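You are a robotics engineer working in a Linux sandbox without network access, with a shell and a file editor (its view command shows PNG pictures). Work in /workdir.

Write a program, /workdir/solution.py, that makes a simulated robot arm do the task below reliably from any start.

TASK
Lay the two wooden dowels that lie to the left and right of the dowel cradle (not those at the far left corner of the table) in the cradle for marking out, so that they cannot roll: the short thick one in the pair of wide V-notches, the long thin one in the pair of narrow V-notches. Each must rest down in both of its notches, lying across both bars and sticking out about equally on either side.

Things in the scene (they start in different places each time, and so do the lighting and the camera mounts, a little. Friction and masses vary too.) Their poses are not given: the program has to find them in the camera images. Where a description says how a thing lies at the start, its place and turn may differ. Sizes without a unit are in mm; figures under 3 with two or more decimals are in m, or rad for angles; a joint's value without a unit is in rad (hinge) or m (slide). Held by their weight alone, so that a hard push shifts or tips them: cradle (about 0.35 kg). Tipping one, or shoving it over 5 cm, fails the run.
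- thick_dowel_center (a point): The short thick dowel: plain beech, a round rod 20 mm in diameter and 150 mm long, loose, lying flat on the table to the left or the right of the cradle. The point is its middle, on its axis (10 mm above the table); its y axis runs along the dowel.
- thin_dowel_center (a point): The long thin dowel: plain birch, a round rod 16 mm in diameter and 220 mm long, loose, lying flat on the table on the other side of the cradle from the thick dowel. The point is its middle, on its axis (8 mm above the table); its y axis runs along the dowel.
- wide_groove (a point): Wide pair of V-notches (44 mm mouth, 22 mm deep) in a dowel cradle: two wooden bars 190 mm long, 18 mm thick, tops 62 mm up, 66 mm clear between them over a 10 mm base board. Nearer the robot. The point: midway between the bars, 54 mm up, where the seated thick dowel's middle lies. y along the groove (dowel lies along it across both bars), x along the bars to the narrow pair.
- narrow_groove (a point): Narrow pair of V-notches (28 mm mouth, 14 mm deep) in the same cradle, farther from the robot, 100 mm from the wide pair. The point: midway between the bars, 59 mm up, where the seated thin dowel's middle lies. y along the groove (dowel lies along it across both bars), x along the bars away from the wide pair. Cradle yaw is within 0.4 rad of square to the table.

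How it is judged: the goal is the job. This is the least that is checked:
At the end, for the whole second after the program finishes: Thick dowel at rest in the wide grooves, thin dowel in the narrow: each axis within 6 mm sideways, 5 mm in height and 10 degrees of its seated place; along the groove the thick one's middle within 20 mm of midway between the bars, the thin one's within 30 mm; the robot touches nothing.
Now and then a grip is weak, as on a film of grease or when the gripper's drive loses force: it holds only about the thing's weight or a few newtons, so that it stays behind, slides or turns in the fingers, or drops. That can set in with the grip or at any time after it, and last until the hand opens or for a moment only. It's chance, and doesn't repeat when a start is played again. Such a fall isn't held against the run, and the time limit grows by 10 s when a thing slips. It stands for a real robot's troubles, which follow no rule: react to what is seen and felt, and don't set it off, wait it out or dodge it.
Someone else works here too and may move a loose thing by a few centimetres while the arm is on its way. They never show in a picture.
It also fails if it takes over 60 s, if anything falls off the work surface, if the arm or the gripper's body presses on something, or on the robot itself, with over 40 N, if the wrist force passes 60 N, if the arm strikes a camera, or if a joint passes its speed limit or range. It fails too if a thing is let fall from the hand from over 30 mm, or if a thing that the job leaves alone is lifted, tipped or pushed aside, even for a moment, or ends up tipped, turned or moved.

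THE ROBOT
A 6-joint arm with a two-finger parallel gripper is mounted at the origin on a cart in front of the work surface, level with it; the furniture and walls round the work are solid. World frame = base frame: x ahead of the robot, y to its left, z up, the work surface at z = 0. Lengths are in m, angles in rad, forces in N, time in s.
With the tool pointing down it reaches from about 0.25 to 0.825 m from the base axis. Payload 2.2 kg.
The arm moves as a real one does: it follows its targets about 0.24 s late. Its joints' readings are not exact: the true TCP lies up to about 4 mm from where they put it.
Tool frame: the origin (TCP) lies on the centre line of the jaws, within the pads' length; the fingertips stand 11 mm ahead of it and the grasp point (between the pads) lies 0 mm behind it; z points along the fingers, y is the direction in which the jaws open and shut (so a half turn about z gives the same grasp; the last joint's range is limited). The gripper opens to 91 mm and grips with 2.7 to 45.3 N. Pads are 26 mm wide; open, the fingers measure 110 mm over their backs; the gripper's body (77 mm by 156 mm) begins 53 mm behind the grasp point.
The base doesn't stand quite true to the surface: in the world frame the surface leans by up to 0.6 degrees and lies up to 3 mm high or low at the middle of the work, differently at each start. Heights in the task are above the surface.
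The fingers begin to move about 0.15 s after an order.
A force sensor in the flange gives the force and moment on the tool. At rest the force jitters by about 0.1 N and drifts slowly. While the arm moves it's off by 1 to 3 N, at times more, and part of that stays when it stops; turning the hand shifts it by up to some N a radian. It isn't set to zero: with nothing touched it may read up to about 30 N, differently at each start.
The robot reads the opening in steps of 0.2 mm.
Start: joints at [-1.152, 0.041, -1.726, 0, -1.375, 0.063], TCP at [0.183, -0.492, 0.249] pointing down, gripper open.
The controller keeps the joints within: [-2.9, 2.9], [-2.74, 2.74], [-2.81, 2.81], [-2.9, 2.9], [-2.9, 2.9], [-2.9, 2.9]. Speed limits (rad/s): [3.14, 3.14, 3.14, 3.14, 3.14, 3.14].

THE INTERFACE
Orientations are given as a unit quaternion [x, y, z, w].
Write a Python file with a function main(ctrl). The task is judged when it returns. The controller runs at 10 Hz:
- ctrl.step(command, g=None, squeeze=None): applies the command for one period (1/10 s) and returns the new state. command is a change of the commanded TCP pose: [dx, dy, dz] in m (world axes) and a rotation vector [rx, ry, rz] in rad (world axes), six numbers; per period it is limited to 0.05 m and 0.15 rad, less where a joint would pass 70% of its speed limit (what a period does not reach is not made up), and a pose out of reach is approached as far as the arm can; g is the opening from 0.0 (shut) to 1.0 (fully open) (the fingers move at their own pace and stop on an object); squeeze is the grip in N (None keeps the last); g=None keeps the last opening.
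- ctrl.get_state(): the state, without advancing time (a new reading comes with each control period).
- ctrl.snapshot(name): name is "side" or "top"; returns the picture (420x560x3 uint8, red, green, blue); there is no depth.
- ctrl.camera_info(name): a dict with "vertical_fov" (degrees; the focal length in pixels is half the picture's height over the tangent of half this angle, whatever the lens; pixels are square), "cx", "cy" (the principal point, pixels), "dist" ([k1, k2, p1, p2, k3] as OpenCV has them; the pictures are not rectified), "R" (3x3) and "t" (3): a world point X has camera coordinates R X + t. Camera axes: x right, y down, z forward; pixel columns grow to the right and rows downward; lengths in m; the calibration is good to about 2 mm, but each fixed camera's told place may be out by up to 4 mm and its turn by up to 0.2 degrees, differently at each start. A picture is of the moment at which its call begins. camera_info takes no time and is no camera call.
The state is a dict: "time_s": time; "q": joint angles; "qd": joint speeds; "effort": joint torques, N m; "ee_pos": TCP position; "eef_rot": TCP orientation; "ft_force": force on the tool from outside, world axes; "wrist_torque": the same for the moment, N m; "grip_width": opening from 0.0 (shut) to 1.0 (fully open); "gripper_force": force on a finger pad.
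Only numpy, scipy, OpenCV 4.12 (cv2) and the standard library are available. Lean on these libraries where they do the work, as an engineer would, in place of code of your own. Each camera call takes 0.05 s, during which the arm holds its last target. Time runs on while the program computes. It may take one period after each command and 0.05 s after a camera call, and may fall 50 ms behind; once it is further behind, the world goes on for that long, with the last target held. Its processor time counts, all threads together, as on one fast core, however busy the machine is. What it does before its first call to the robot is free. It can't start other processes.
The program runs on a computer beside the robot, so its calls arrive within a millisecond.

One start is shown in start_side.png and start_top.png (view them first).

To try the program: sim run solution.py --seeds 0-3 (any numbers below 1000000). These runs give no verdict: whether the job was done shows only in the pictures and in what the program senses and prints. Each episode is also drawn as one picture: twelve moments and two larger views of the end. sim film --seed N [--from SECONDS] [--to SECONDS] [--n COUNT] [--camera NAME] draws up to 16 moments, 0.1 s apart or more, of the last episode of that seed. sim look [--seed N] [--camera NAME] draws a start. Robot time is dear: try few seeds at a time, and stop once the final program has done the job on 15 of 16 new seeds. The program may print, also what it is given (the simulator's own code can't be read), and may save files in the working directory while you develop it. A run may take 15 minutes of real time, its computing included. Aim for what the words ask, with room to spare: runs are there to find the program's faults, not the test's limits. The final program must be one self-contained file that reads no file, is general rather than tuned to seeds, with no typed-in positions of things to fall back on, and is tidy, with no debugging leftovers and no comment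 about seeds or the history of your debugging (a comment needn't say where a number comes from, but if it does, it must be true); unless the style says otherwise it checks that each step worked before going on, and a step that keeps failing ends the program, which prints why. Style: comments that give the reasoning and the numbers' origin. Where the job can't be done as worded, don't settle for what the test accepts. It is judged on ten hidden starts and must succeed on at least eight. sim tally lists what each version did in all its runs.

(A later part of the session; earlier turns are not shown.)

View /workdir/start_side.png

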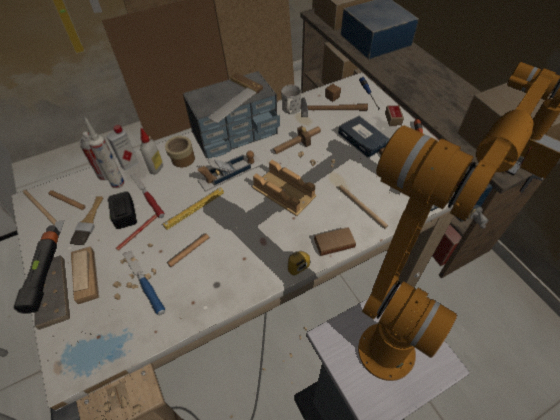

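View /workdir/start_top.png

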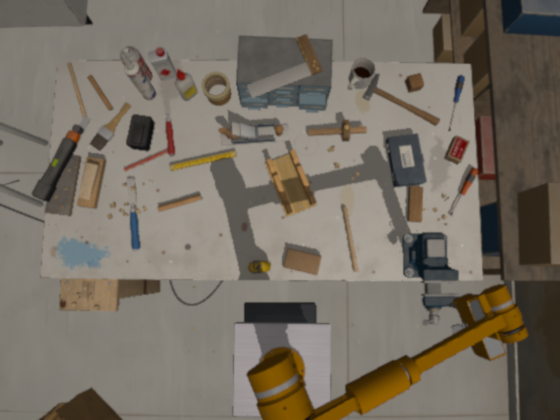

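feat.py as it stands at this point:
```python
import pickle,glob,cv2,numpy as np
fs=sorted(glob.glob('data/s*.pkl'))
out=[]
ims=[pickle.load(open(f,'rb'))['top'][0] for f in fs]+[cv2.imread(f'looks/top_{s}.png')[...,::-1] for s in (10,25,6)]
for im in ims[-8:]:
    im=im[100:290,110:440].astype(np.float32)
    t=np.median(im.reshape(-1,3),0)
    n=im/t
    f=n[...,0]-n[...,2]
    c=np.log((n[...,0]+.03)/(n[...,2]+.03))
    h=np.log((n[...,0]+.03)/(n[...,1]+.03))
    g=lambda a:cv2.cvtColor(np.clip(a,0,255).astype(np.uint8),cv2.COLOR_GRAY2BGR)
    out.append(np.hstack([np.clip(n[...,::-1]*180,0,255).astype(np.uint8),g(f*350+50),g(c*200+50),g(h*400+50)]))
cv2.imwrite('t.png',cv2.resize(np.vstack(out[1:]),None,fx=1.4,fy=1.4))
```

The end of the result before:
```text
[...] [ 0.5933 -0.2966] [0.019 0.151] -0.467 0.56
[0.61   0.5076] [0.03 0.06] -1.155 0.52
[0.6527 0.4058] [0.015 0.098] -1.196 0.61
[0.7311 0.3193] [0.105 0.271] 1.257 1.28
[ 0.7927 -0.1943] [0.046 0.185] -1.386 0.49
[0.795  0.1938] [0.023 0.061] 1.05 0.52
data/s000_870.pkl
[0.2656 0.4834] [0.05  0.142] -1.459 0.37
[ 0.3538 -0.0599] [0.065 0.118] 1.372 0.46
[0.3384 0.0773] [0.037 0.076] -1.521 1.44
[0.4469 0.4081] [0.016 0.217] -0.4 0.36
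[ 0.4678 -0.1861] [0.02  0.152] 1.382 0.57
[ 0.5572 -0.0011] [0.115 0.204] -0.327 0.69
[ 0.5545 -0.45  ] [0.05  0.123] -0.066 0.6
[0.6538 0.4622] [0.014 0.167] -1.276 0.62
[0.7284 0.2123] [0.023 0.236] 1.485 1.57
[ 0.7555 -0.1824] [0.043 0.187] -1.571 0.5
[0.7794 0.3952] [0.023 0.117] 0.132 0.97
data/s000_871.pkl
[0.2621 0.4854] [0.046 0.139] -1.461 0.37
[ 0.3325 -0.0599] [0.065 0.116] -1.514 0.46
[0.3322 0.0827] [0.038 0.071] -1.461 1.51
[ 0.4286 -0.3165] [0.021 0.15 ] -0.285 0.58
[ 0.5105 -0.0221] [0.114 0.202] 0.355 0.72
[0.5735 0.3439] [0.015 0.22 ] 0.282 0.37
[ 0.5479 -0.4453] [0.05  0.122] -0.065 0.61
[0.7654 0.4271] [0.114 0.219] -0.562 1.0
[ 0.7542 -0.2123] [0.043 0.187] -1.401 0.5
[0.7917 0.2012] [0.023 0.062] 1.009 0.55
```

```bash
cd /workdir; cat > explore.py <<'E'
import numpy as np, pickle
from scipy.spatial.transform import Rotation as Ro
def main(ctrl):
    L=[];S=[]
    s=ctrl.get_state();st={'p':s['ee_pos'].copy(),'R':Ro.from_quat(s['eef_rot']),'tag':''}
    def step(p=None,R=None,g=None,sq=None):
        p=st['p'] if p is None else p;R=st['R'] if R is None else R
        s=ctrl.step(np.r_[p-st['p'],(R*st['R'].inv()).as_rotvec()],g,sq);st['p']=p.copy();st['R']=R
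        L.append(dict(s,cmd=p.copy(),tag=st['tag']));return s
    def go(p,yaw,g=None,v=.35,w=1.2):
        p=np.array(p);p0=st['p'];R0=st['R'];R=Ro.from_euler('xz',[np.pi,yaw]);rv=(R*R0.inv()).as_rotvec()
        n=int(max(2,np.ceil(15*max(np.linalg.norm(p-p0)/v,np.linalg.norm(rv)/w))))
        for i in range(1,n+1):
            a=i/n;a=a*a*(3-2*a);step(p0+a*(p-p0),Ro.from_rotvec(a*rv)*R0,g)
        for i in range(6):step()
    def snap(): S.append(dict(tag=st['tag'],state=ctrl.get_state(),top=ctrl.snapshot('top'),side=ctrl.snapshot('side')))
    def touch(zmin,v):
        f0=step()['ft_force']
        while st['p'][2]>zmin:
            s=step(st['p']-[0,0,v])
            if s['ft_force'][2]-f0[2]>3:break
        for i in range(5):step()
    snap();st['tag']='hover'
    go([.5225,-.2364,.15],-.397,.55);snap()
    st['tag']='low';go([.5225,-.2364,.035],-.397);snap()
    st['tag']='touch';touch(0,.0015)
    z=ctrl.get_state()['ee_pos'][2]
    st['tag']='back';go([.5225,-.2364,z+.002],-.397)
    st['tag']='close'
    for i in range(10):step(g=0,sq=25)
    snap();st['tag']='lift';go([.5225,-.2364,.11],-.397);snap()
    y=-.388-np.pi/2
    st['tag']='stage';go([.48,-.2,.11],y);snap()
    c=np.array([.4895,.025])-.05*np.array([np.cos(-.388),np.sin(-.388)])
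    st['tag']='over';go([*c,.11],y);snap()
    st['tag']='low2';go([*c,.08],y);snap()
    st['tag']='seat';touch(.045,.0015);snap()
    st['tag']='open'
    for i in range(8):step(g=.5)
    st['tag']='up';go([*c,.15],y);snap()
    st['tag']='left';go([.545,.362,.12],-1.24);snap()
    st['tag']='left2';go([.545,.362,.05],-1.24);snap()
    go([.545,.362,.12],-1.24)
    st['tag']='park';go([.3,.3,.25],0);snap()
    pickle.dump((L,S,{c:ctrl.camera_info(c) for c in('top','side')}),open('/workdir/data/explore.pkl','wb'))
E
sim run explore.py --seeds 0; python3 - <<'E'
import pickle,numpy as np,cv2
np.set_printoptions(precision=2,suppress=True,linewidth=170)
L,S,I=pickle.load(open('data/explore.pkl','rb'))
for s in L:
    if s['tag'] in('hover','low','touch','back','close','lift','seat','open'):print(s['tag'],round(s['time_s'],2),(s['cmd']*1000).round(1),(s['ee_pos']-s['cmd'])*1000,s['ft_force'],s['wrist_torque'],round(s['grip_width']*91,1),round(s['gripper_force'],1))
T=[np.hstack([s['top'][90:340,130:430],s['side'][70:320,130:430]])[...,::-1] for s in S[1:]]
T+=[T[0]*0]*(12-len(T))
cv2.imwrite('t.png',cv2.resize(np.vstack([np.hstack(T[i:i+2]) for i in range(0,12,2)]),None,fx=1.4,fy=1.4,interpolation=2))
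E
```

View /workdir/t.png

```text
seed 0: ran (27.0 s)
  peaks (forces smoothed over 0.04 s; joint_speed as a share of its limit): {'wrist_N': 37.69, 'joint_speed': 0.38}
seed 0 drawn, picture: /workdir/pics/film_9_0.png
1 run
hover 0.2 [ 185.5 -489.7  247.9] [-2.72 -2.04  0.78] [  3.95   7.45 -13.04] [ 0.25 -0.02  0.07] 91.0 0.0
hover 0.3 [ 193.3 -483.9  245.6] [-10.17  -7.77   3.04] [  3.4    6.94 -12.46] [0.22 0.02 0.06] 88.6 0.0
hover 0.4 [ 205.5 -474.7  242. ] [-18.67 -15.55   7.01] [  3.12   7.13 -12.29] [0.21 0.02 0.07] 78.9 0.0
hover 0.5 [ 221.6 -462.6  237.4] [-26.75 -23.47  11.22] [  3.4    6.81 -12.37] [0.2  0.02 0.07] 68.0 0.0
hover 0.6 [ 241.  -448.   231.7] [-34.87 -28.84  12.79] [  2.65   6.65 -12.66] [0.2  0.02 0.06] 57.1 0.0
hover 0.7 [ 263.  -431.4  225.3] [-41.98 -33.88  14.43] [  1.98   7.21 -12.88] [0.23 0.04 0.07] 50.9 0.0
hover 0.8 [ 287.1 -413.3  218.3] [-47.8  -38.68  16.31] [  2.26   7.7  -13.18] [0.22 0.03 0.06] 50.1 0.0
hover 0.9 [ 312.7 -394.1  210.9] [-52.39 -42.54  17.81] [  2.27   7.05 -13.03] [0.23 0.03 0.07] 50.1 0.0
hover 1.0 [ 339.2 -374.1  203.2] [-55.71 -45.38  18.89] [  2.29   7.64 -14.02] [0.21 0.05 0.07] 50.1 0.0
hover 1.1 [ 366.  -354.   195.4] [-57.69 -47.21  21.31] [  2.27   7.63 -13.23] [0.22 0.05 0.06] 50.1 0.0
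hover 1.2 [ 392.5 -334.1  187.7] [-58.2  -48.1   23.13] [  3.24   8.56 -13.46] [0.21 0.04 0.05] 50.1 0.0
hover 1.3 [ 418.1 -314.8  180.3] [-57.69 -47.62  23.01] [  0.45   7.24 -12.78] [0.2  0.06 0.06] 50.1 0.0
hover 1.4 [ 442.3 -296.7  173.3] [-57.52 -44.75  20.03] [  1.68   9.29 -13.13] [0.21 0.04 0.06] 50.1 0.0
hover 1.5 [ 464.3 -280.1  166.9] [-56.59 -40.68  16.22] [  1.28   9.09 -13.21] [0.23 0.06 0.06] 50.1 0.0
hover 1.6 [ 483.7 -265.6  161.3] [-52.29 -37.07  14.75] [  1.28   8.77 -13.2 ] [0.19 0.04 0.04] 50.1 0.0
hover 1.7 [ 499.8 -253.5  156.6] [-46.4  -32.45  13.17] [  0.61   6.94 -12.99] [0.16 0.06 0.06] 50.1 0.0
hover 1.8 [ 512.  -244.3  153. ] [-39.2  -26.66  11.03] [  0.36   7.05 -13.27] [0.14 0.04 0.04] 50.1 0.0
hover 1.9 [ 519.8 -238.4  150.8] [-30.6  -19.77   8.41] [  1.28   6.62 -12.91] [0.15 0.03 0.04] 50.1 0.0
hover 2.0 [ 522.5 -236.4  150. ] [-19.9  -12.24   5.59] [  0.17   7.03 -13.28] [0.18 0.06 0.05] 50.1 0.0
hover 2.1 [ 522.5 -236.4  150. ] [-10.18  -6.2    3.26] [  0.     6.95 -12.97] [0.15 0.06 0.04] 50.1 0.0
hover 2.2 [ 522.5 -236.4  150. ] [-4.85 -3.    1.88] [ -0.47   7.24 -12.88] [0.16 0.06 0.04] 50.1 0.0
hover 2.3 [ 522.5 -236.4  150. ] [-2.34 -1.62  1.26] [ -0.75   7.71 -12.77] [0.16 0.08 0.06] 50.1 0.0
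hover 2.4 [ 522.5 -236.4  150. ] [-1.16 -1.08  1.06] [ -0.28   7.12 -13.63] [0.14 0.09 0.04] 50.1 0.0
hover 2.5 [ 522.5 -236.4  150. ] [-0.58 -0.83  0.97] [ -0.22   6.63 -13.22] [0.13 0.08 0.04] 50.1 0.0
hover 2.6 [ 522.5 -236.4  150. ] [-0.28 -0.66  0.91] [  0.09   6.74 -13.14] [0.13 0.07 0.04] 50.1 0.0
low 2.8 [ 522.5 -236.4  138. ] [ 0.15 -0.5  12.67] [  0.38   6.59 -13.3 ] [0.14 0.08 0.04] 50.1 0.0
low 2.9 [ 522.5 -236.4  109.5] [ 2.21 -1.19 39.02] [  0.58   6.69 -12.13] [0.16 0.1  0.05] 50.1 0.0
low 3.0 [ 522.5 -236.4   75.5] [ 5.75 -2.49 63.06] [  0.39   5.42 -11.37] [0.14 0.04 0.04] 50.1 0.0
low 3.1 [ 522.5 -236.4   47. ] [ 5.97 -2.55 68.71] [  1.27   7.96 -11.68] [0.15 0.06 0.04] 50.1 0.0
low 3.2 [ 522.5 -236.4   35. ] [ 5.65 -2.42 53.33] [ -0.2   6.4 -13.1] [0.16 0.08 0.04] 50.1 0.0
low 3.3 [ 522.5 -236.4   35. ] [ 4.73 -2.08 29.83] [  0.29   6.67 -14.34] [0.16 0.08 0.05] 50.1 0.0
low 3.4 [ 522.5 -236.4   35. ] [ 3.71 -1.68 15.26] [ -0.4    6.85 -12.67] [0.16 0.08 0.05] 50.1 0.0
low 3.5 [ 522.5 -236.4   35. ] [ 2.54 -1.24  7.95] [  0.33   7.87 -12.92] [0.18 0.07 0.05] 50.1 0.0
low 3.6 [ 522.5 -236.4   35. ] [ 1.79 -0.95  4.64] [ -0.1    7.04 -13.46] [0.14 0.07 0.05] 50.1 0.0
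low 3.7 [ 522.5 -236.4   35. ] [ 1.29 -0.76  3.04] [  0.34   6.97 -13.02] [0.15 0.06 0.04] 50.1 0.0
low 3.8 [ 522.5 -236.4   35. ] [ 0.91 -0.6   2.13] [  0.5    6.68 -12.93] [0.14 0.07 0.04] 50.1 0.0
touch 4.0 [ 522.5 -236.4   35. ] [ 0.43 -0.42  1.25] [ -0.21   7.25 -12.74] [0.15 0.06 0.05] 50.1 0.0
touch 4.1 [ 522.5 -236.4   33.5] [ 0.32 -0.38  2.53] [  0.15   6.97 -12.56] [0.16 0.07 0.05] 50.1 0.0
touch 4.2 [ 522.5 -236.4   32. ] [ 0.3  -0.37  3.5 ] [  0.39   7.39 -12.24] [0.17 0.06 0.05] 50.1 0.0
touch 4.3 [ 522.5 -236.4   30.5] [ 0.23 -0.34  3.92] [  0.98   7.02 -12.77] [0.15 0.04 0.04] 50.1 0.0
touch 4.4 [ 522.5 -236.4   29. ] [ 0.17 -0.31  4.06] [ -0.27   6.98 -13.05] [0.13 0.07 0.04] 50.1 0.0
touch 4.5 [ 522.5 -236.4   27.5] [ 0.13 -0.3   4.12] [  0.77   6.75 -12.43] [0.14 0.05 0.04] 50.1 0.0
touch 4.6 [ 522.5 -236.4   26. ] [ 0.13 -0.3   4.16] [  0.6    7.11 -12.4 ] [0.15 0.06 0.04] 50.1 0.0
touch 4.7 [ 522.5 -236.4   24.5] [ 0.12 -0.3   4.17] [ -0.07   7.19 -12.14] [0.16 0.07 0.04] 50.1 0.0
touch 4.8 [ 522.5 -236.4   23. ] [ 0.13 -0.31  4.2 ] [  0.17   7.04 -12.95] [0.15 0.07 0.04] 50.1 0.0
touch 4.9 [ 522.5 -236.4   21.5] [ 0.13 -0.3   4.2 ] [  0.42   7.06 -12.78] [0.16 0.07 0.04] 50.1 0.0
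touch 5.0 [ 522.5 -236.4   20. ] [ 0.13 -0.3   4.2 ] [ -0.04   6.93 -12.83] [0.15 0.07 0.04] 50.1 0.0
touch 5.1 [ 522.5 -236.4   18.5] [ 0.13 -0.3   4.21] [ -0.09   6.82 -12.76] [0.15 0.07 0.04] 50.1 0.0
touch 5.2 [ 522.5 -236.4   17. ] [ 0.13 -0.31  4.21] [ -0.37   6.32 -12.6 ] [0.14 0.08 0.04] 50.1 0.0
touch 5.3 [ 522.5 -236.4   15.5] [ 0.14 -0.31  4.21] [  0.76   7.04 -12.84] [0.14 0.05 0.04] 50.1 0.0
touch 5.4 [ 522.5 -236.4   14. ] [ 0.14 -0.31  4.21] [  0.16   7.39 -13.  ] [0.15 0.05 0.04] 50.1 0.0
touch 5.5 [ 522.5 -236.4   12.5] [ 0.14 -0.31  4.22] [  0.11   6.61 -12.96] [0.15 0.05 0.04] 50.1 0.0
touch 5.6 [ 522.5 -236.4   11. ] [ 0.14 -0.31  4.22] [ -0.04   6.73 -12.55] [0.16 0.06 0.04] 50.1 0.0
touch 5.7 [ 522.5 -236.4    9.5] [ 0.14 -0.3   4.22] [  0.19   6.67 -12.82] [0.14 0.06 0.04] 50.1 0.0
touch 5.8 [ 522.5 -236.4    8. ] [ 0.15 -0.31  4.91] [-2.27  8.39 -0.17] [0.78 0.5  0.14] 50.1 6.2
touch 5.9 [ 522.5 -236.4    8. ] [ 0.17 -0.32  4.88] [-3.27  8.74  6.66] [1.07 0.64 0.17] 50.1 9.5
touch 6.0 [ 522.5 -236.4    8. ] [ 0.19 -0.33  4.85] [-4.69  9.51 11.25] [1.35 0.94 0.22] 50.1 11.8
touch 6.1 [ 522.5 -236.4    8. ] [ 0.21 -0.33  4.84] [-6.44 10.5  13.39] [1.52 1.17 0.27] 50.1 12.9
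touch 6.2 [ 522.5 -236.4    8. ] [ 0.2  -0.34  4.83] [-6.42 10.3  13.3 ] [1.52 1.18 0.27] 50.1 12.9
touch 6.3 [ 522.5 -236.4    8. ] [ 0.2  -0.34  4.83] [-6.56 10.19 13.21] [1.52 1.18 0.27] 50.1 12.9
back 6.4 [ 522.5 -236.4   11.4] [ 0.2  -0.34  1.41] [-6.58 10.01 13.12] [1.53 1.17 0.27] 50.1 12.9
back 6.5 [ 522.5 -236.4   14.8] [ 0.21 -0.34 -2.  ] [-6.25 10.5  13.24] [1.53 1.18 0.27] 50.1 12.9
back 6.6 [ 522.5 -236.4   14.8] [ 0.2  -0.34 -2.  ] [-6.39 10.09 13.31] [1.53 1.17 0.27] 50.1 12.9
back 6.7 [ 522.5 -236.4   14.8] [ 0.19 -0.33 -1.95] [-4.88  9.69  5.22] [1.16 0.97 0.22] 50.1 9.0
back 6.8 [ 522.5 -236.4   14.8] [ 0.2  -0.32 -1.94] [-4.4   9.55  2.82] [1.05 0.9  0.2 ] 50.1 7.6
back 6.9 [ 522.5 -236.4   14.8] [ 0.18 -0.33 -1.92] [-3.23  8.59  0.95] [0.88 0.64 0.15] 50.1 6.7
back 7.0 [ 522.5 -236.4   14.8] [ 0.18 -0.33 -1.92] [-2.99  9.37  0.63] [0.88 0.64 0.16] 50.1 6.7
back 7.1 [ 522.5 -236.4   14.8] [ 0.19 -0.33 -1.92] [-2.96  9.21  0.62] [0.88 0.64 0.16] 50.1 6.7
close 7.2 [ 522.5 -236.4   14.8] [ 0.18 -0.33 -1.92] [-2.91  9.15  0.47] [0.88 0.64 0.15] 50.1 6.7
close 7.3 [ 522.5 -236.4   14.8] [ 0.57  0.46 -1.93] [ 1.87 17.36 -0.03] [ 2.55 -0.26  0.1 ] 47.7 6.5
close 7.4 [ 522.5 -236.4   14.8] [ 1.11  1.34 -1.92] [ 3.29 13.19 -2.45] [ 1.69 -0.52  0.02] 38.3 5.1
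close 7.5 [ 522.5 -236.4   14.8] [ 1.17  1.5  -1.93] [ 3.41 12.48 -3.21] [ 1.56 -0.48  0.01] 27.4 4.8
close 7.6 [ 522.5 -236.4   14.8] [ 1.15  1.49 -1.94] [ 3.1  12.22 -3.52] [ 1.41 -0.42  0.01] 19.4 26.3
close 7.7 [ 522.5 -236.4   14.8] [ 1.15  1.5  -1.94] [ 3.18 12.31 -3.49] [ 1.43 -0.42  0.02] 19.4 26.2
close 7.8 [ 522.5 -236.4   14.8] [ 1.15  1.49 -1.94] [ 3.53 12.62 -3.65] [ 1.43 -0.43  0.02] 19.4 26.2
close 7.9 [ 522.5 -236.4   14.8] [ 1.16  1.49 -1.94] [ 3.11 12.59 -3.85] [ 1.43 -0.43  0.02] 19.4 26.2
close 8.0 [ 522.5 -236.4   14.8] [ 1.16  1.49 -1.94] [ 3.33 12.68 -3.61] [ 1.43 -0.43  0.02] 19.4 26.2
close 8.1 [ 522.5 -236.4   14.8] [ 1.16  1.49 -1.94] [ 3.62 12.91 -3.44] [ 1.43 -0.43  0.01] 19.4 26.2
lift 8.3 [ 522.5 -236.4   24.7] [  1.14   1.48 -11.83] [ 3.89 12.02 -6.25] [ 1.25 -0.45  0.  ] 19.4 26.0
lift 8.4 [ 522.5 -236.4   48.3] [ -0.2    1.7  -33.83] [  0.05   6.52 -13.77] [0.14 0.07 0.04] 19.4 25.0
lift 8.5 [ 522.5 -236.4   76.5] [ -2.91   2.76 -52.48] [  1.09   7.7  -14.28] [0.16 0.03 0.04] 19.4 25.0
lift 8.6 [ 522.5 -236.4  100.1] [ -4.2    3.26 -57.99] [  0.84   5.84 -14.62] [0.11 0.05 0.03] 19.4 25.0
lift 8.7 [ 522.5 -236.4  110. ] [ -3.01   2.81 -45.26] [  0.23   6.43 -12.62] [0.15 0.05 0.04] 19.4 25.0
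lift 8.8 [ 522.5 -236.4  110. ] [ -2.09   2.46 -25.79] [  1.07   7.31 -13.47] [0.15 0.05 0.05] 19.4 25.0
lift 8.9 [ 522.5 -236.4  110. ] [ -1.34   2.16 -13.04] [  0.19   6.3  -13.68] [0.13 0.06 0.03] 19.4 25.0
lift 9.0 [ 522.5 -236.4  110. ] [-0.74  1.37 -6.18] [ -0.05   6.36 -12.75] [0.13 0.07 0.04] 19.4 25.0
lift 9.1 [ 522.5 -236.4  110. ] [-0.58  0.72 -2.98] [ -0.21   6.95 -13.79] [0.13 0.07 0.04] 19.4 25.0
lift 9.2 [ 522.5 -236.4  110. ] [-0.47  0.26 -1.4 ] [  0.41   6.68 -13.39] [0.13 0.06 0.04] 19.4 25.0
lift 9.3 [ 522.5 -236.4  110. ] [-0.31 -0.03 -0.48] [  0.4    6.83 -13.08] [0.15 0.05 0.04] 19.4 25.0
seat 14.9 [443.2  43.9  80. ] [ 0.21 -0.4   0.99] [  6.64   5.56 -12.9 ] [ 0.27 -0.13  0.08] 19.4 25.0
seat 15.0 [443.2  43.9  78.5] [ 0.2  -0.4   2.39] [  6.7    5.7  -13.13] [ 0.27 -0.12  0.09] 19.4 25.0
seat 15.1 [443.2  43.9  77. ] [ 0.23 -0.4   3.41] [  6.88   6.15 -12.43] [ 0.27 -0.12  0.08] 19.4 25.0
seat 15.2 [443.2  43.9  75.5] [ 0.2  -0.4   3.88] [  6.39   5.27 -12.25] [ 0.26 -0.12  0.09] 19.4 25.0
seat 15.3 [443.2  43.9  74. ] [ 0.15 -0.41  4.06] [  7.01   5.39 -12.69] [ 0.25 -0.13  0.09] 19.4 25.0
seat 15.4 [443.2  43.9  72.5] [ 0.12 -0.42  4.13] [  6.58   5.62 -12.92] [ 0.27 -0.11  0.08] 19.4 25.0
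seat 15.5 [443.2  43.9  71. ] [ 0.12 -0.41  4.17] [  6.57   5.43 -12.72] [ 0.27 -0.11  0.08] 19.4 25.0
seat 15.6 [443.2  43.9  69.5] [ 0.12 -0.41  4.19] [  7.08   5.02 -12.6 ] [ 0.26 -0.13  0.09] 19.4 25.0
seat 15.7 [443.2  43.9  68. ] [ 0.13 -0.41  4.21] [  7.52   6.44 -12.42] [ 0.3  -0.15  0.1 ] 19.4 25.0
seat 15.8 [443.2  43.9  66.5] [ 0.14 -0.41  4.22] [  7.05   6.58 -13.2 ] [ 0.29 -0.13  0.09] 19.4 25.0
seat 15.9 [443.2  43.9  65. ] [ 0.14 -0.41  4.23] [  6.73   6.5  -12.91] [ 0.31 -0.12  0.08] 19.4 25.0
seat 16.0 [443.2  43.9  63.5] [ 0.14 -0.4   4.23] [  6.83   6.62 -12.41] [ 0.3  -0.12  0.09] 19.4 25.0
seat 16.1 [443.2  43.9  62. ] [ 0.14 -0.4   4.22] [  7.28   6.58 -12.44] [ 0.29 -0.12  0.1 ] 19.4 25.0
seat 16.2 [443.2  43.9  60.5] [ 0.15 -0.41  4.23] [  6.94   5.76 -13.01] [ 0.28 -0.13  0.09] 19.4 25.0
seat 16.3 [443.2  43.9  59. ] [ 0.14 -0.4   4.23] [  6.83   5.67 -12.74] [ 0.28 -0.11  0.08] 19.4 25.0
seat 16.4 [443.2  43.9  57.5] [-0.1  -0.42  4.33] [  4.45   6.11 -10.7 ] [0.35 0.14 0.07] 19.4 25.0
seat 16.5 [443.2  43.9  56. ] [ 0.08 -0.39  4.37] [  6.1    6.91 -11.16] [0.36 0.08 0.09] 19.4 25.0
seat 16.6 [443.2  43.9  54.5] [ 0.12 -0.38  4.34] [  5.76   6.71 -10.6 ] [0.38 0.09 0.08] 19.4 25.0
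seat 16.7 [443.2  43.9  53. ] [ 0.15 -0.39  5.23] [1.99 7.43 4.39] [0.44 0.71 0.12] 19.4 25.0
seat 16.8 [443.2  43.9  53. ] [ 0.19 -0.38  5.1 ] [-1.93  7.29 15.23] [0.42 1.44 0.12] 19.4 25.0
seat 16.9 [443.2  43.9  53. ] [ 0.7  -0.32  5.02] [-1.76  6.59 20.09] [0.32 1.5  0.07] 19.4 25.0
seat 17.0 [443.2  43.9  53. ] [ 0.82 -0.31  5.  ] [-2.71  5.89 22.41] [0.28 1.62 0.05] 19.4 25.0
seat 17.1 [443.2  43.9  53. ] [ 0.93 -0.3   4.98] [-2.73  6.33 23.41] [0.26 1.66 0.05] 19.4 25.0
seat 17.2 [443.2  43.9  53. ] [ 0.98 -0.28  4.98] [-3.01  5.72 23.97] [0.25 1.68 0.05] 19.4 25.0
open 17.4 [443.2  43.9  53. ] [ 1.02 -0.28  4.98] [-3.55  5.73 24.21] [0.25 1.69 0.03] 19.4 25.0
open 17.5 [443.2  43.9  53. ] [ 1.87 -0.11  3.31] [  8.21   5.43 -11.56] [ 0.26 -0.26  0.08] 21.8 0.0
open 17.6 [443.2  43.9  53. ] [ 0.5  -0.32  0.86] [  6.46   6.23 -14.04] [ 0.3  -0.1   0.09] 31.2 0.0
open 17.7 [443.2  43.9  53. ] [ 0.25 -0.37  0.43] [  6.41   6.13 -13.52] [ 0.29 -0.1   0.09] 41.9 0.0
open 17.8 [443.2  43.9  53. ] [ 0.24 -0.38  0.41] [  6.24   6.62 -13.45] [ 0.29 -0.1   0.08] 45.0 0.0
open 17.9 [443.2  43.9  53. ] [ 0.24 -0.38  0.41] [  6.15   6.31 -13.31] [ 0.29 -0.1   0.09] 45.5 0.0
open 18.0 [443.2  43.9  53. ] [ 0.24 -0.38  0.41] [  6.47   6.41 -13.19] [ 0.29 -0.1   0.1 ] 45.5 0.0
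open 18.1 [443.2  43.9  53. ] [ 0.24 -0.38  0.41] [  6.51   6.02 -13.55] [ 0.29 -0.1   0.09] 45.5 0.0
```

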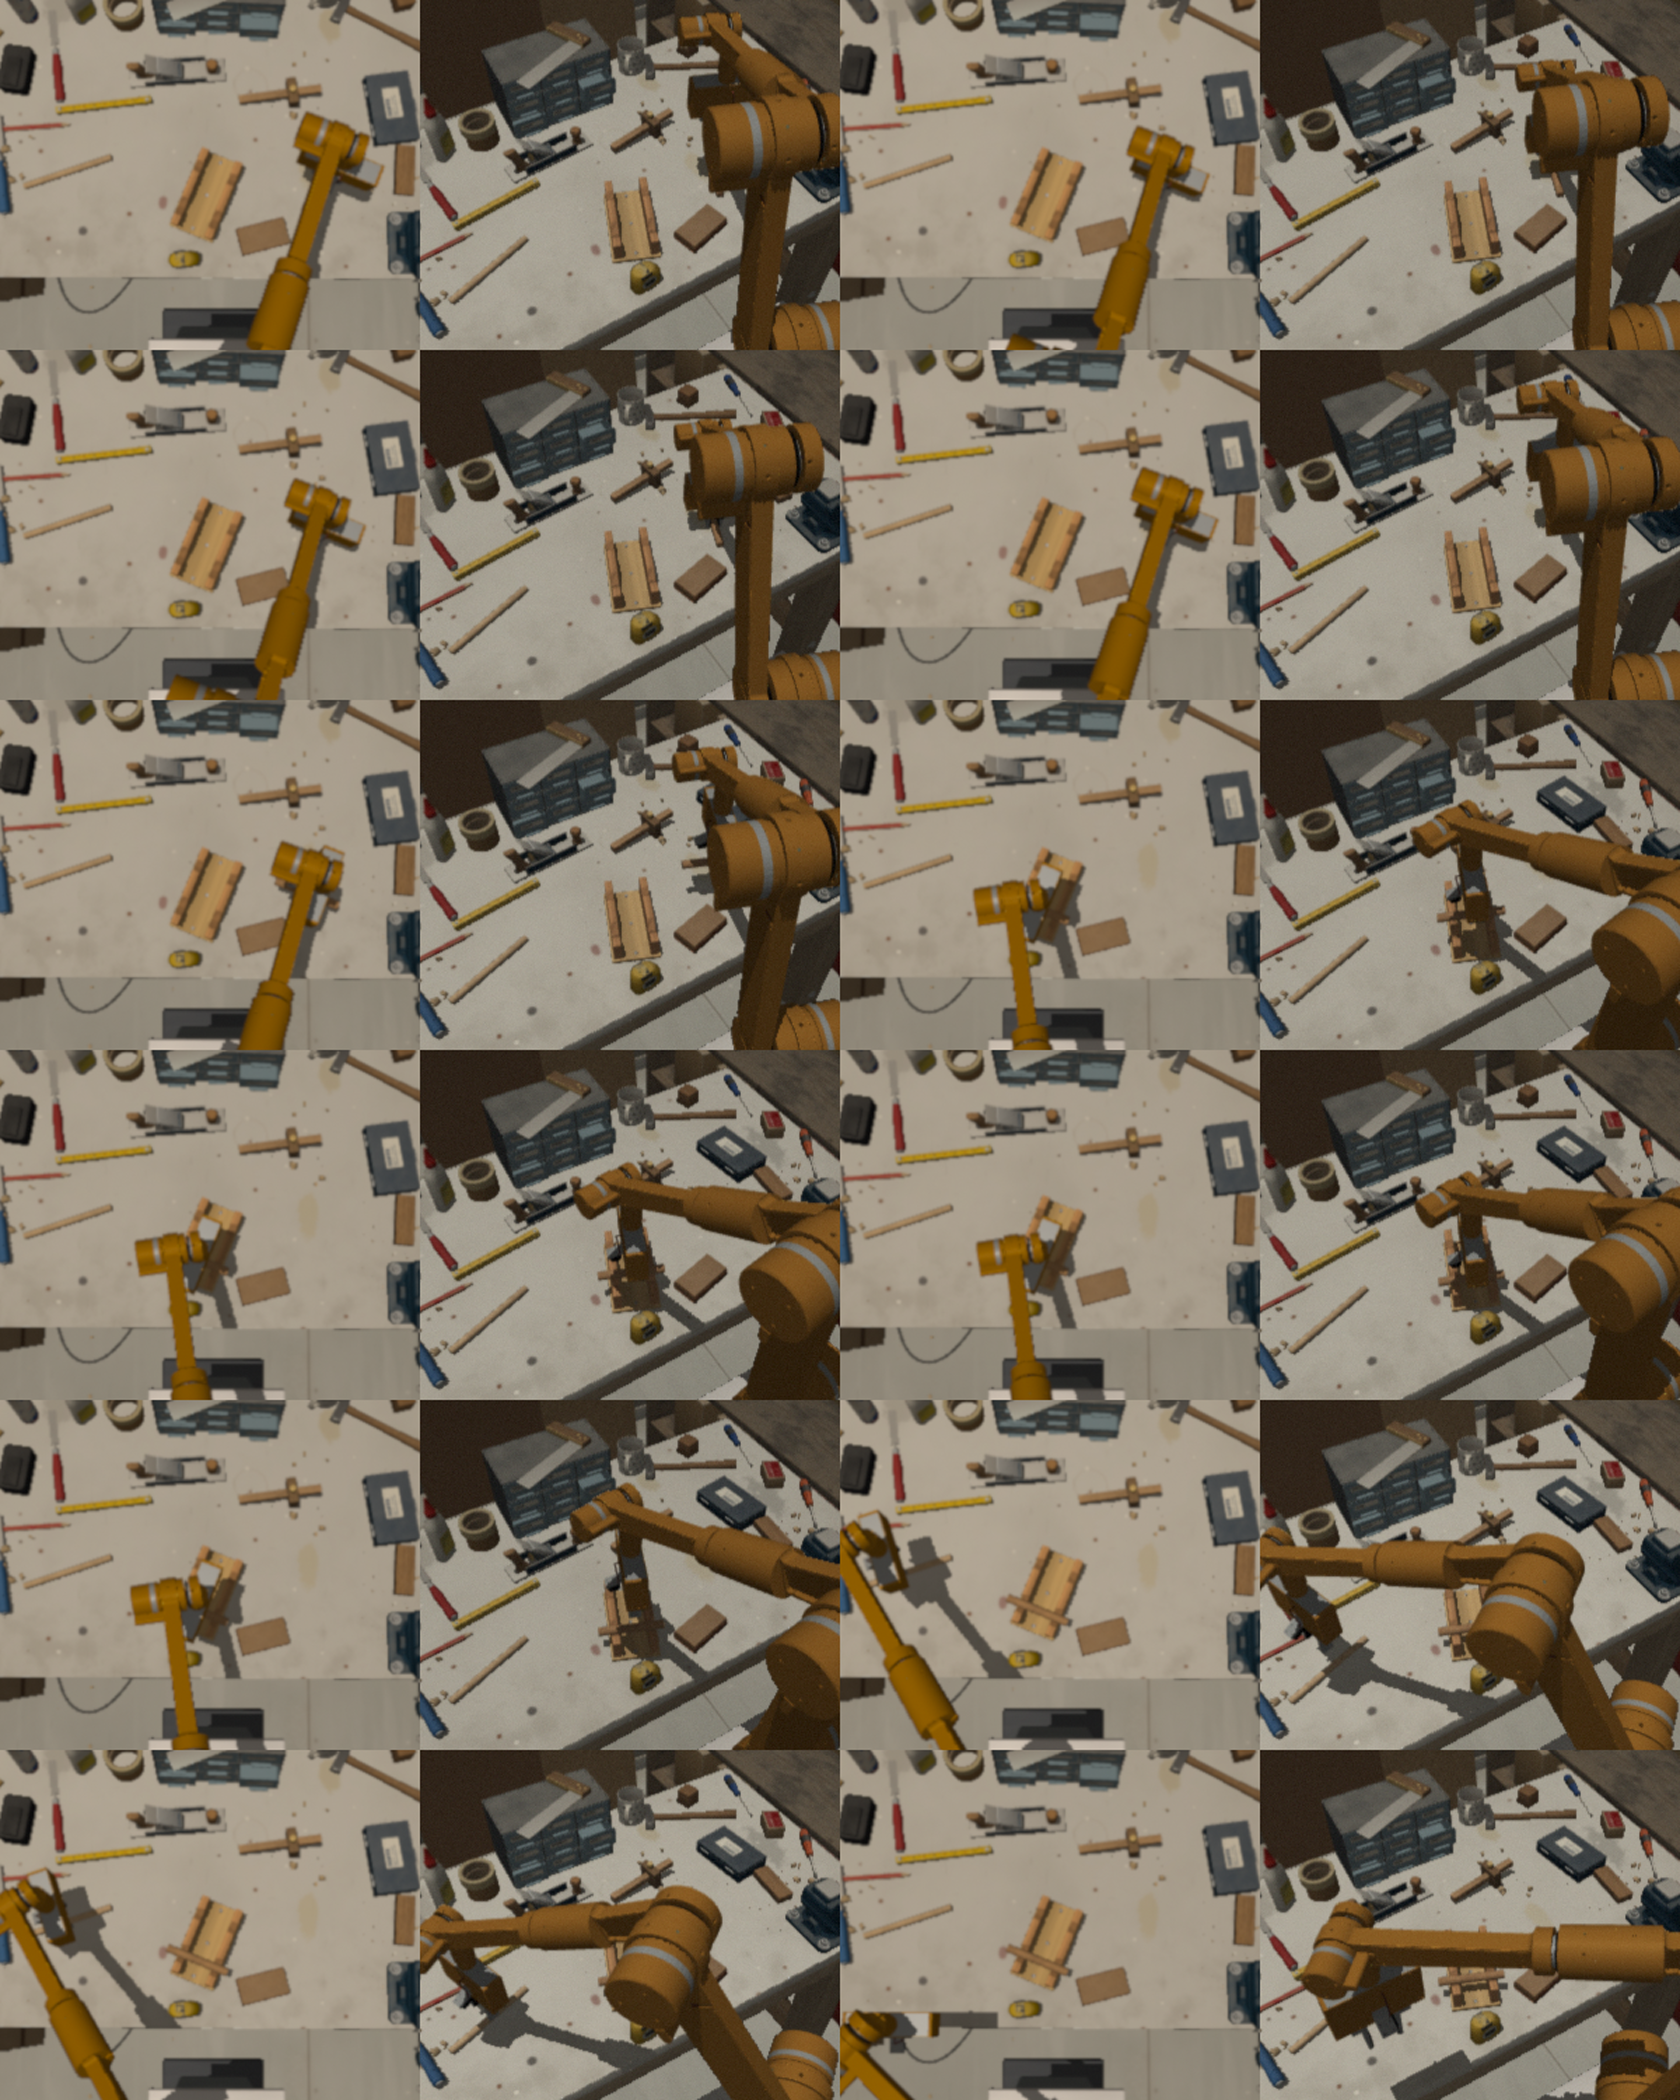

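```bash
cd /workdir; (for s in $(seq 40 99); do p=$(sim look --seed $s --camera top | sed 's/picture: //'); mv $p looks/top_$s.png; done); cat > col.py <<'E'
import pickle,glob,cv2,numpy as np
np.set_printoptions(precision=2,suppress=True,linewidth=170)
exec(open('geo.py').read().split('V=[]')[0])
L,S,I=pickle.load(open('data/explore.pkl','rb'));info=I['top']
gx,gy=np.meshgrid(np.arange(.26,.70,.002),np.arange(-.55,.55,.002),indexing='ij')
uv=proj(info,np.dstack([gx,gy,gx*0+.01])).astype(np.float32)
A=[]
for s in range(4,100):
    im=cv2.imread(f'looks/top_{s}.png').astype(np.float32)+3
    c=np.log(im[...,2:]/im[...,:2]);o=cv2.remap(c,uv[...,0],uv[...,1],1);o-=np.median(o,(0,1))
    n,l,st,_=cv2.connectedComponentsWithStats((o[...,0]>.17).astype(np.uint8));r={}
    for k in range(1,n):
        if st[k,4]>300:
            P=np.c_[gx[l==k],gy[l==k]];w,v=np.linalg.eigh(np.cov(P.T));w=np.sqrt(12*w);x=o[l==k];x=np.median(x[x[:,0]>np.percentile(x[:,0],60)],0)
            if w[0]>.1 and w[1]<.22:r['c']=x
            if .018<w[0]<.03 and .14<w[1]<.16:r['k']=x
            if w[0]<.022 and .21<w[1]<.23 and x[0]<.7:r['n']=x
    if len(r)==3:A.append(np.r_[r['c'],r['k'],r['n']])
A=np.array(A);print(len(A));print(np.percentile(A,[0,10,50,90,100],0));print(np.percentile(A[:,2:]/np.tile(A[:,:2],2),[0,10,50,90,100],0));print(A[A[:,1].argsort()[:6]])
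T=[]
for s in S[1:]:
    im=s['top'];c=chroma(im);T.append(np.hstack([im[100:300,110:430,::-1],cv2.cvtColor(np.clip(c*120+40,0,255).astype(np.uint8),8)[100:300,110:430]]))
cv2.imwrite('t.png',cv2.resize(np.vstack([T[i] for i in (0,4,5,9)]),None,fx=2.4,fy=2.4,interpolation=2))
for s in S:print(s['tag'],s['state']['q'],s['state']['ee_pos'])
E
python3 col.py
```

View /workdir/t.png

```text
84
[[0.43 0.1  0.43 0.12 0.28 0.06]
 [0.54 0.15 0.48 0.21 0.32 0.1 ]
 [0.66 0.22 0.61 0.27 0.38 0.14]
 [0.76 0.27 0.77 0.33 0.44 0.18]
 [0.82 0.31 1.45 0.38 0.49 0.25]]
[[0.76 0.53 0.42 0.35]
 [0.84 0.98 0.53 0.53]
 [0.92 1.18 0.57 0.68]
 [1.07 1.81 0.65 0.82]
 [2.15 2.82 0.75 1.19]]
[[0.61 0.1  0.72 0.26 0.38 0.08]
 [0.54 0.1  0.66 0.28 0.41 0.12]
 [0.52 0.11 0.56 0.23 0.33 0.11]
 [0.63 0.13 0.68 0.26 0.34 0.06]
 [0.67 0.13 0.76 0.28 0.42 0.08]
 [0.7  0.15 0.72 0.28 0.39 0.08]]
 [-1.15  0.04 -1.73  0.   -1.37  0.06] [ 0.18 -0.49  0.25]
hover [-0.37  0.23 -1.71  0.   -1.19  0.03] [ 0.52 -0.24  0.15]
low [-0.37  0.37 -1.79  0.   -0.98  0.03] [ 0.52 -0.24  0.04]
close [-0.36  0.41 -1.8   0.   -0.94  0.03] [ 0.52 -0.23  0.01]
lift [-0.37  0.28 -1.75  0.   -1.12  0.03] [ 0.52 -0.24  0.11]
stage [-0.33  0.15 -1.89 -0.   -1.1   1.63] [ 0.48 -0.2   0.11]
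over [ 0.17 -0.04 -2.09 -0.   -1.09  2.13] [0.44 0.04 0.11]
low2 [ 0.17  0.01 -2.11 -0.   -1.02  2.13] [0.44 0.04 0.08]
seat [ 0.17  0.04 -2.13 -0.   -0.97  2.13] [0.44 0.04 0.06]
up [ 0.17 -0.09 -2.05 -0.   -1.18  2.13] [0.44 0.04 0.15]
left [ 0.64  0.45 -1.49 -0.   -1.19  1.88] [0.55 0.36 0.12]
left2 [ 0.64  0.53 -1.54 -0.   -1.08  1.88] [0.55 0.36 0.05]
park [ 0.86 -0.22 -1.97 -0.   -1.39  0.86] [0.3  0.3  0.25]
```

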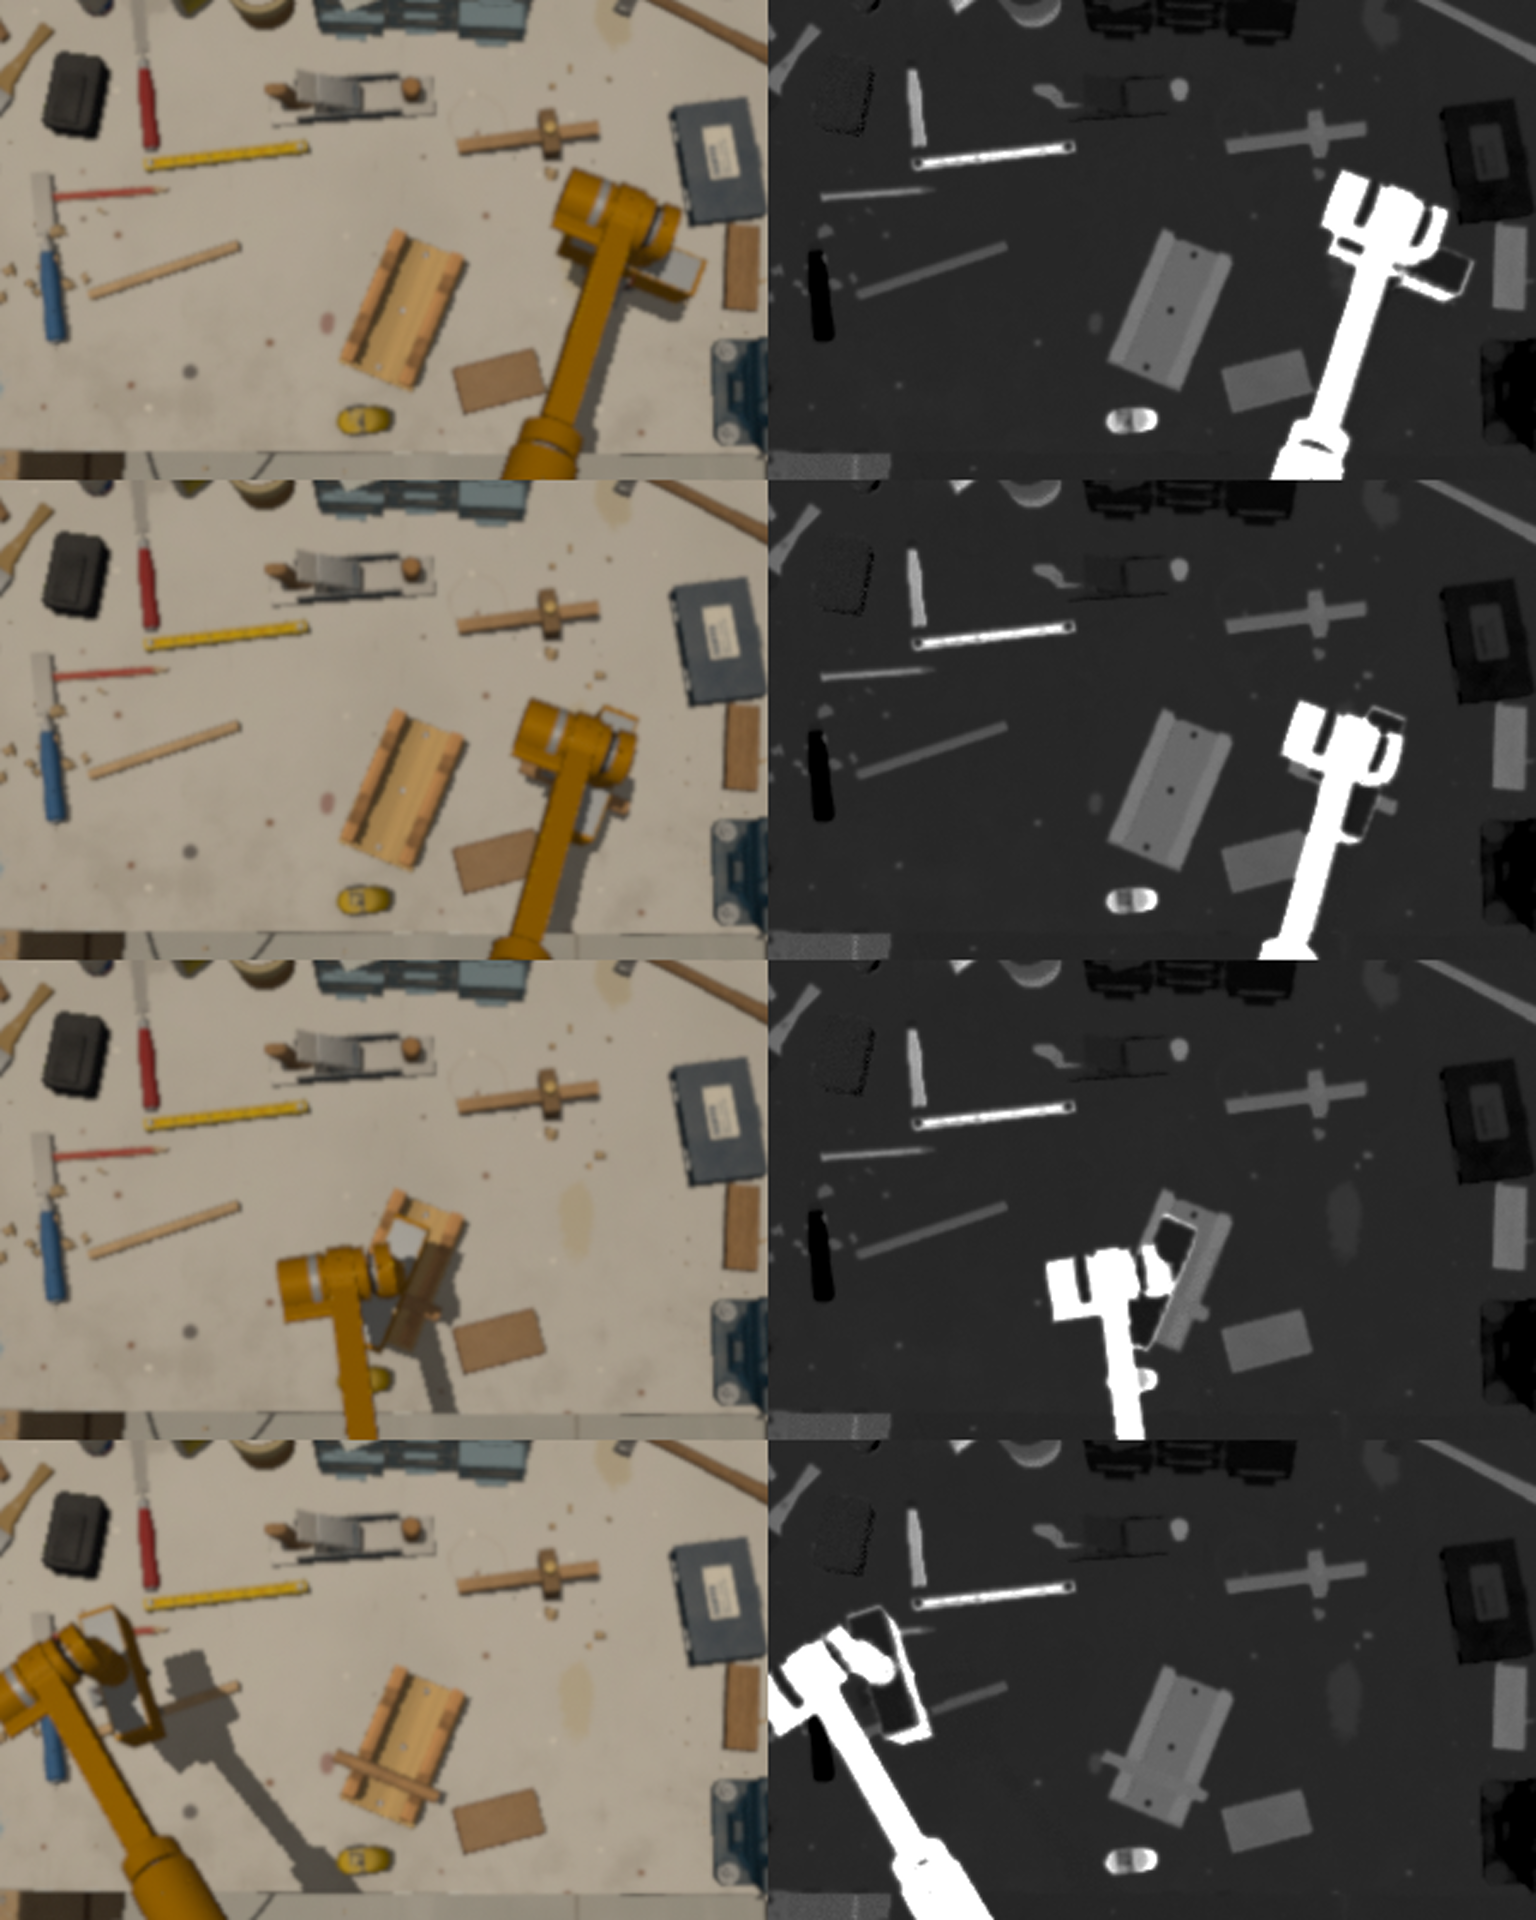

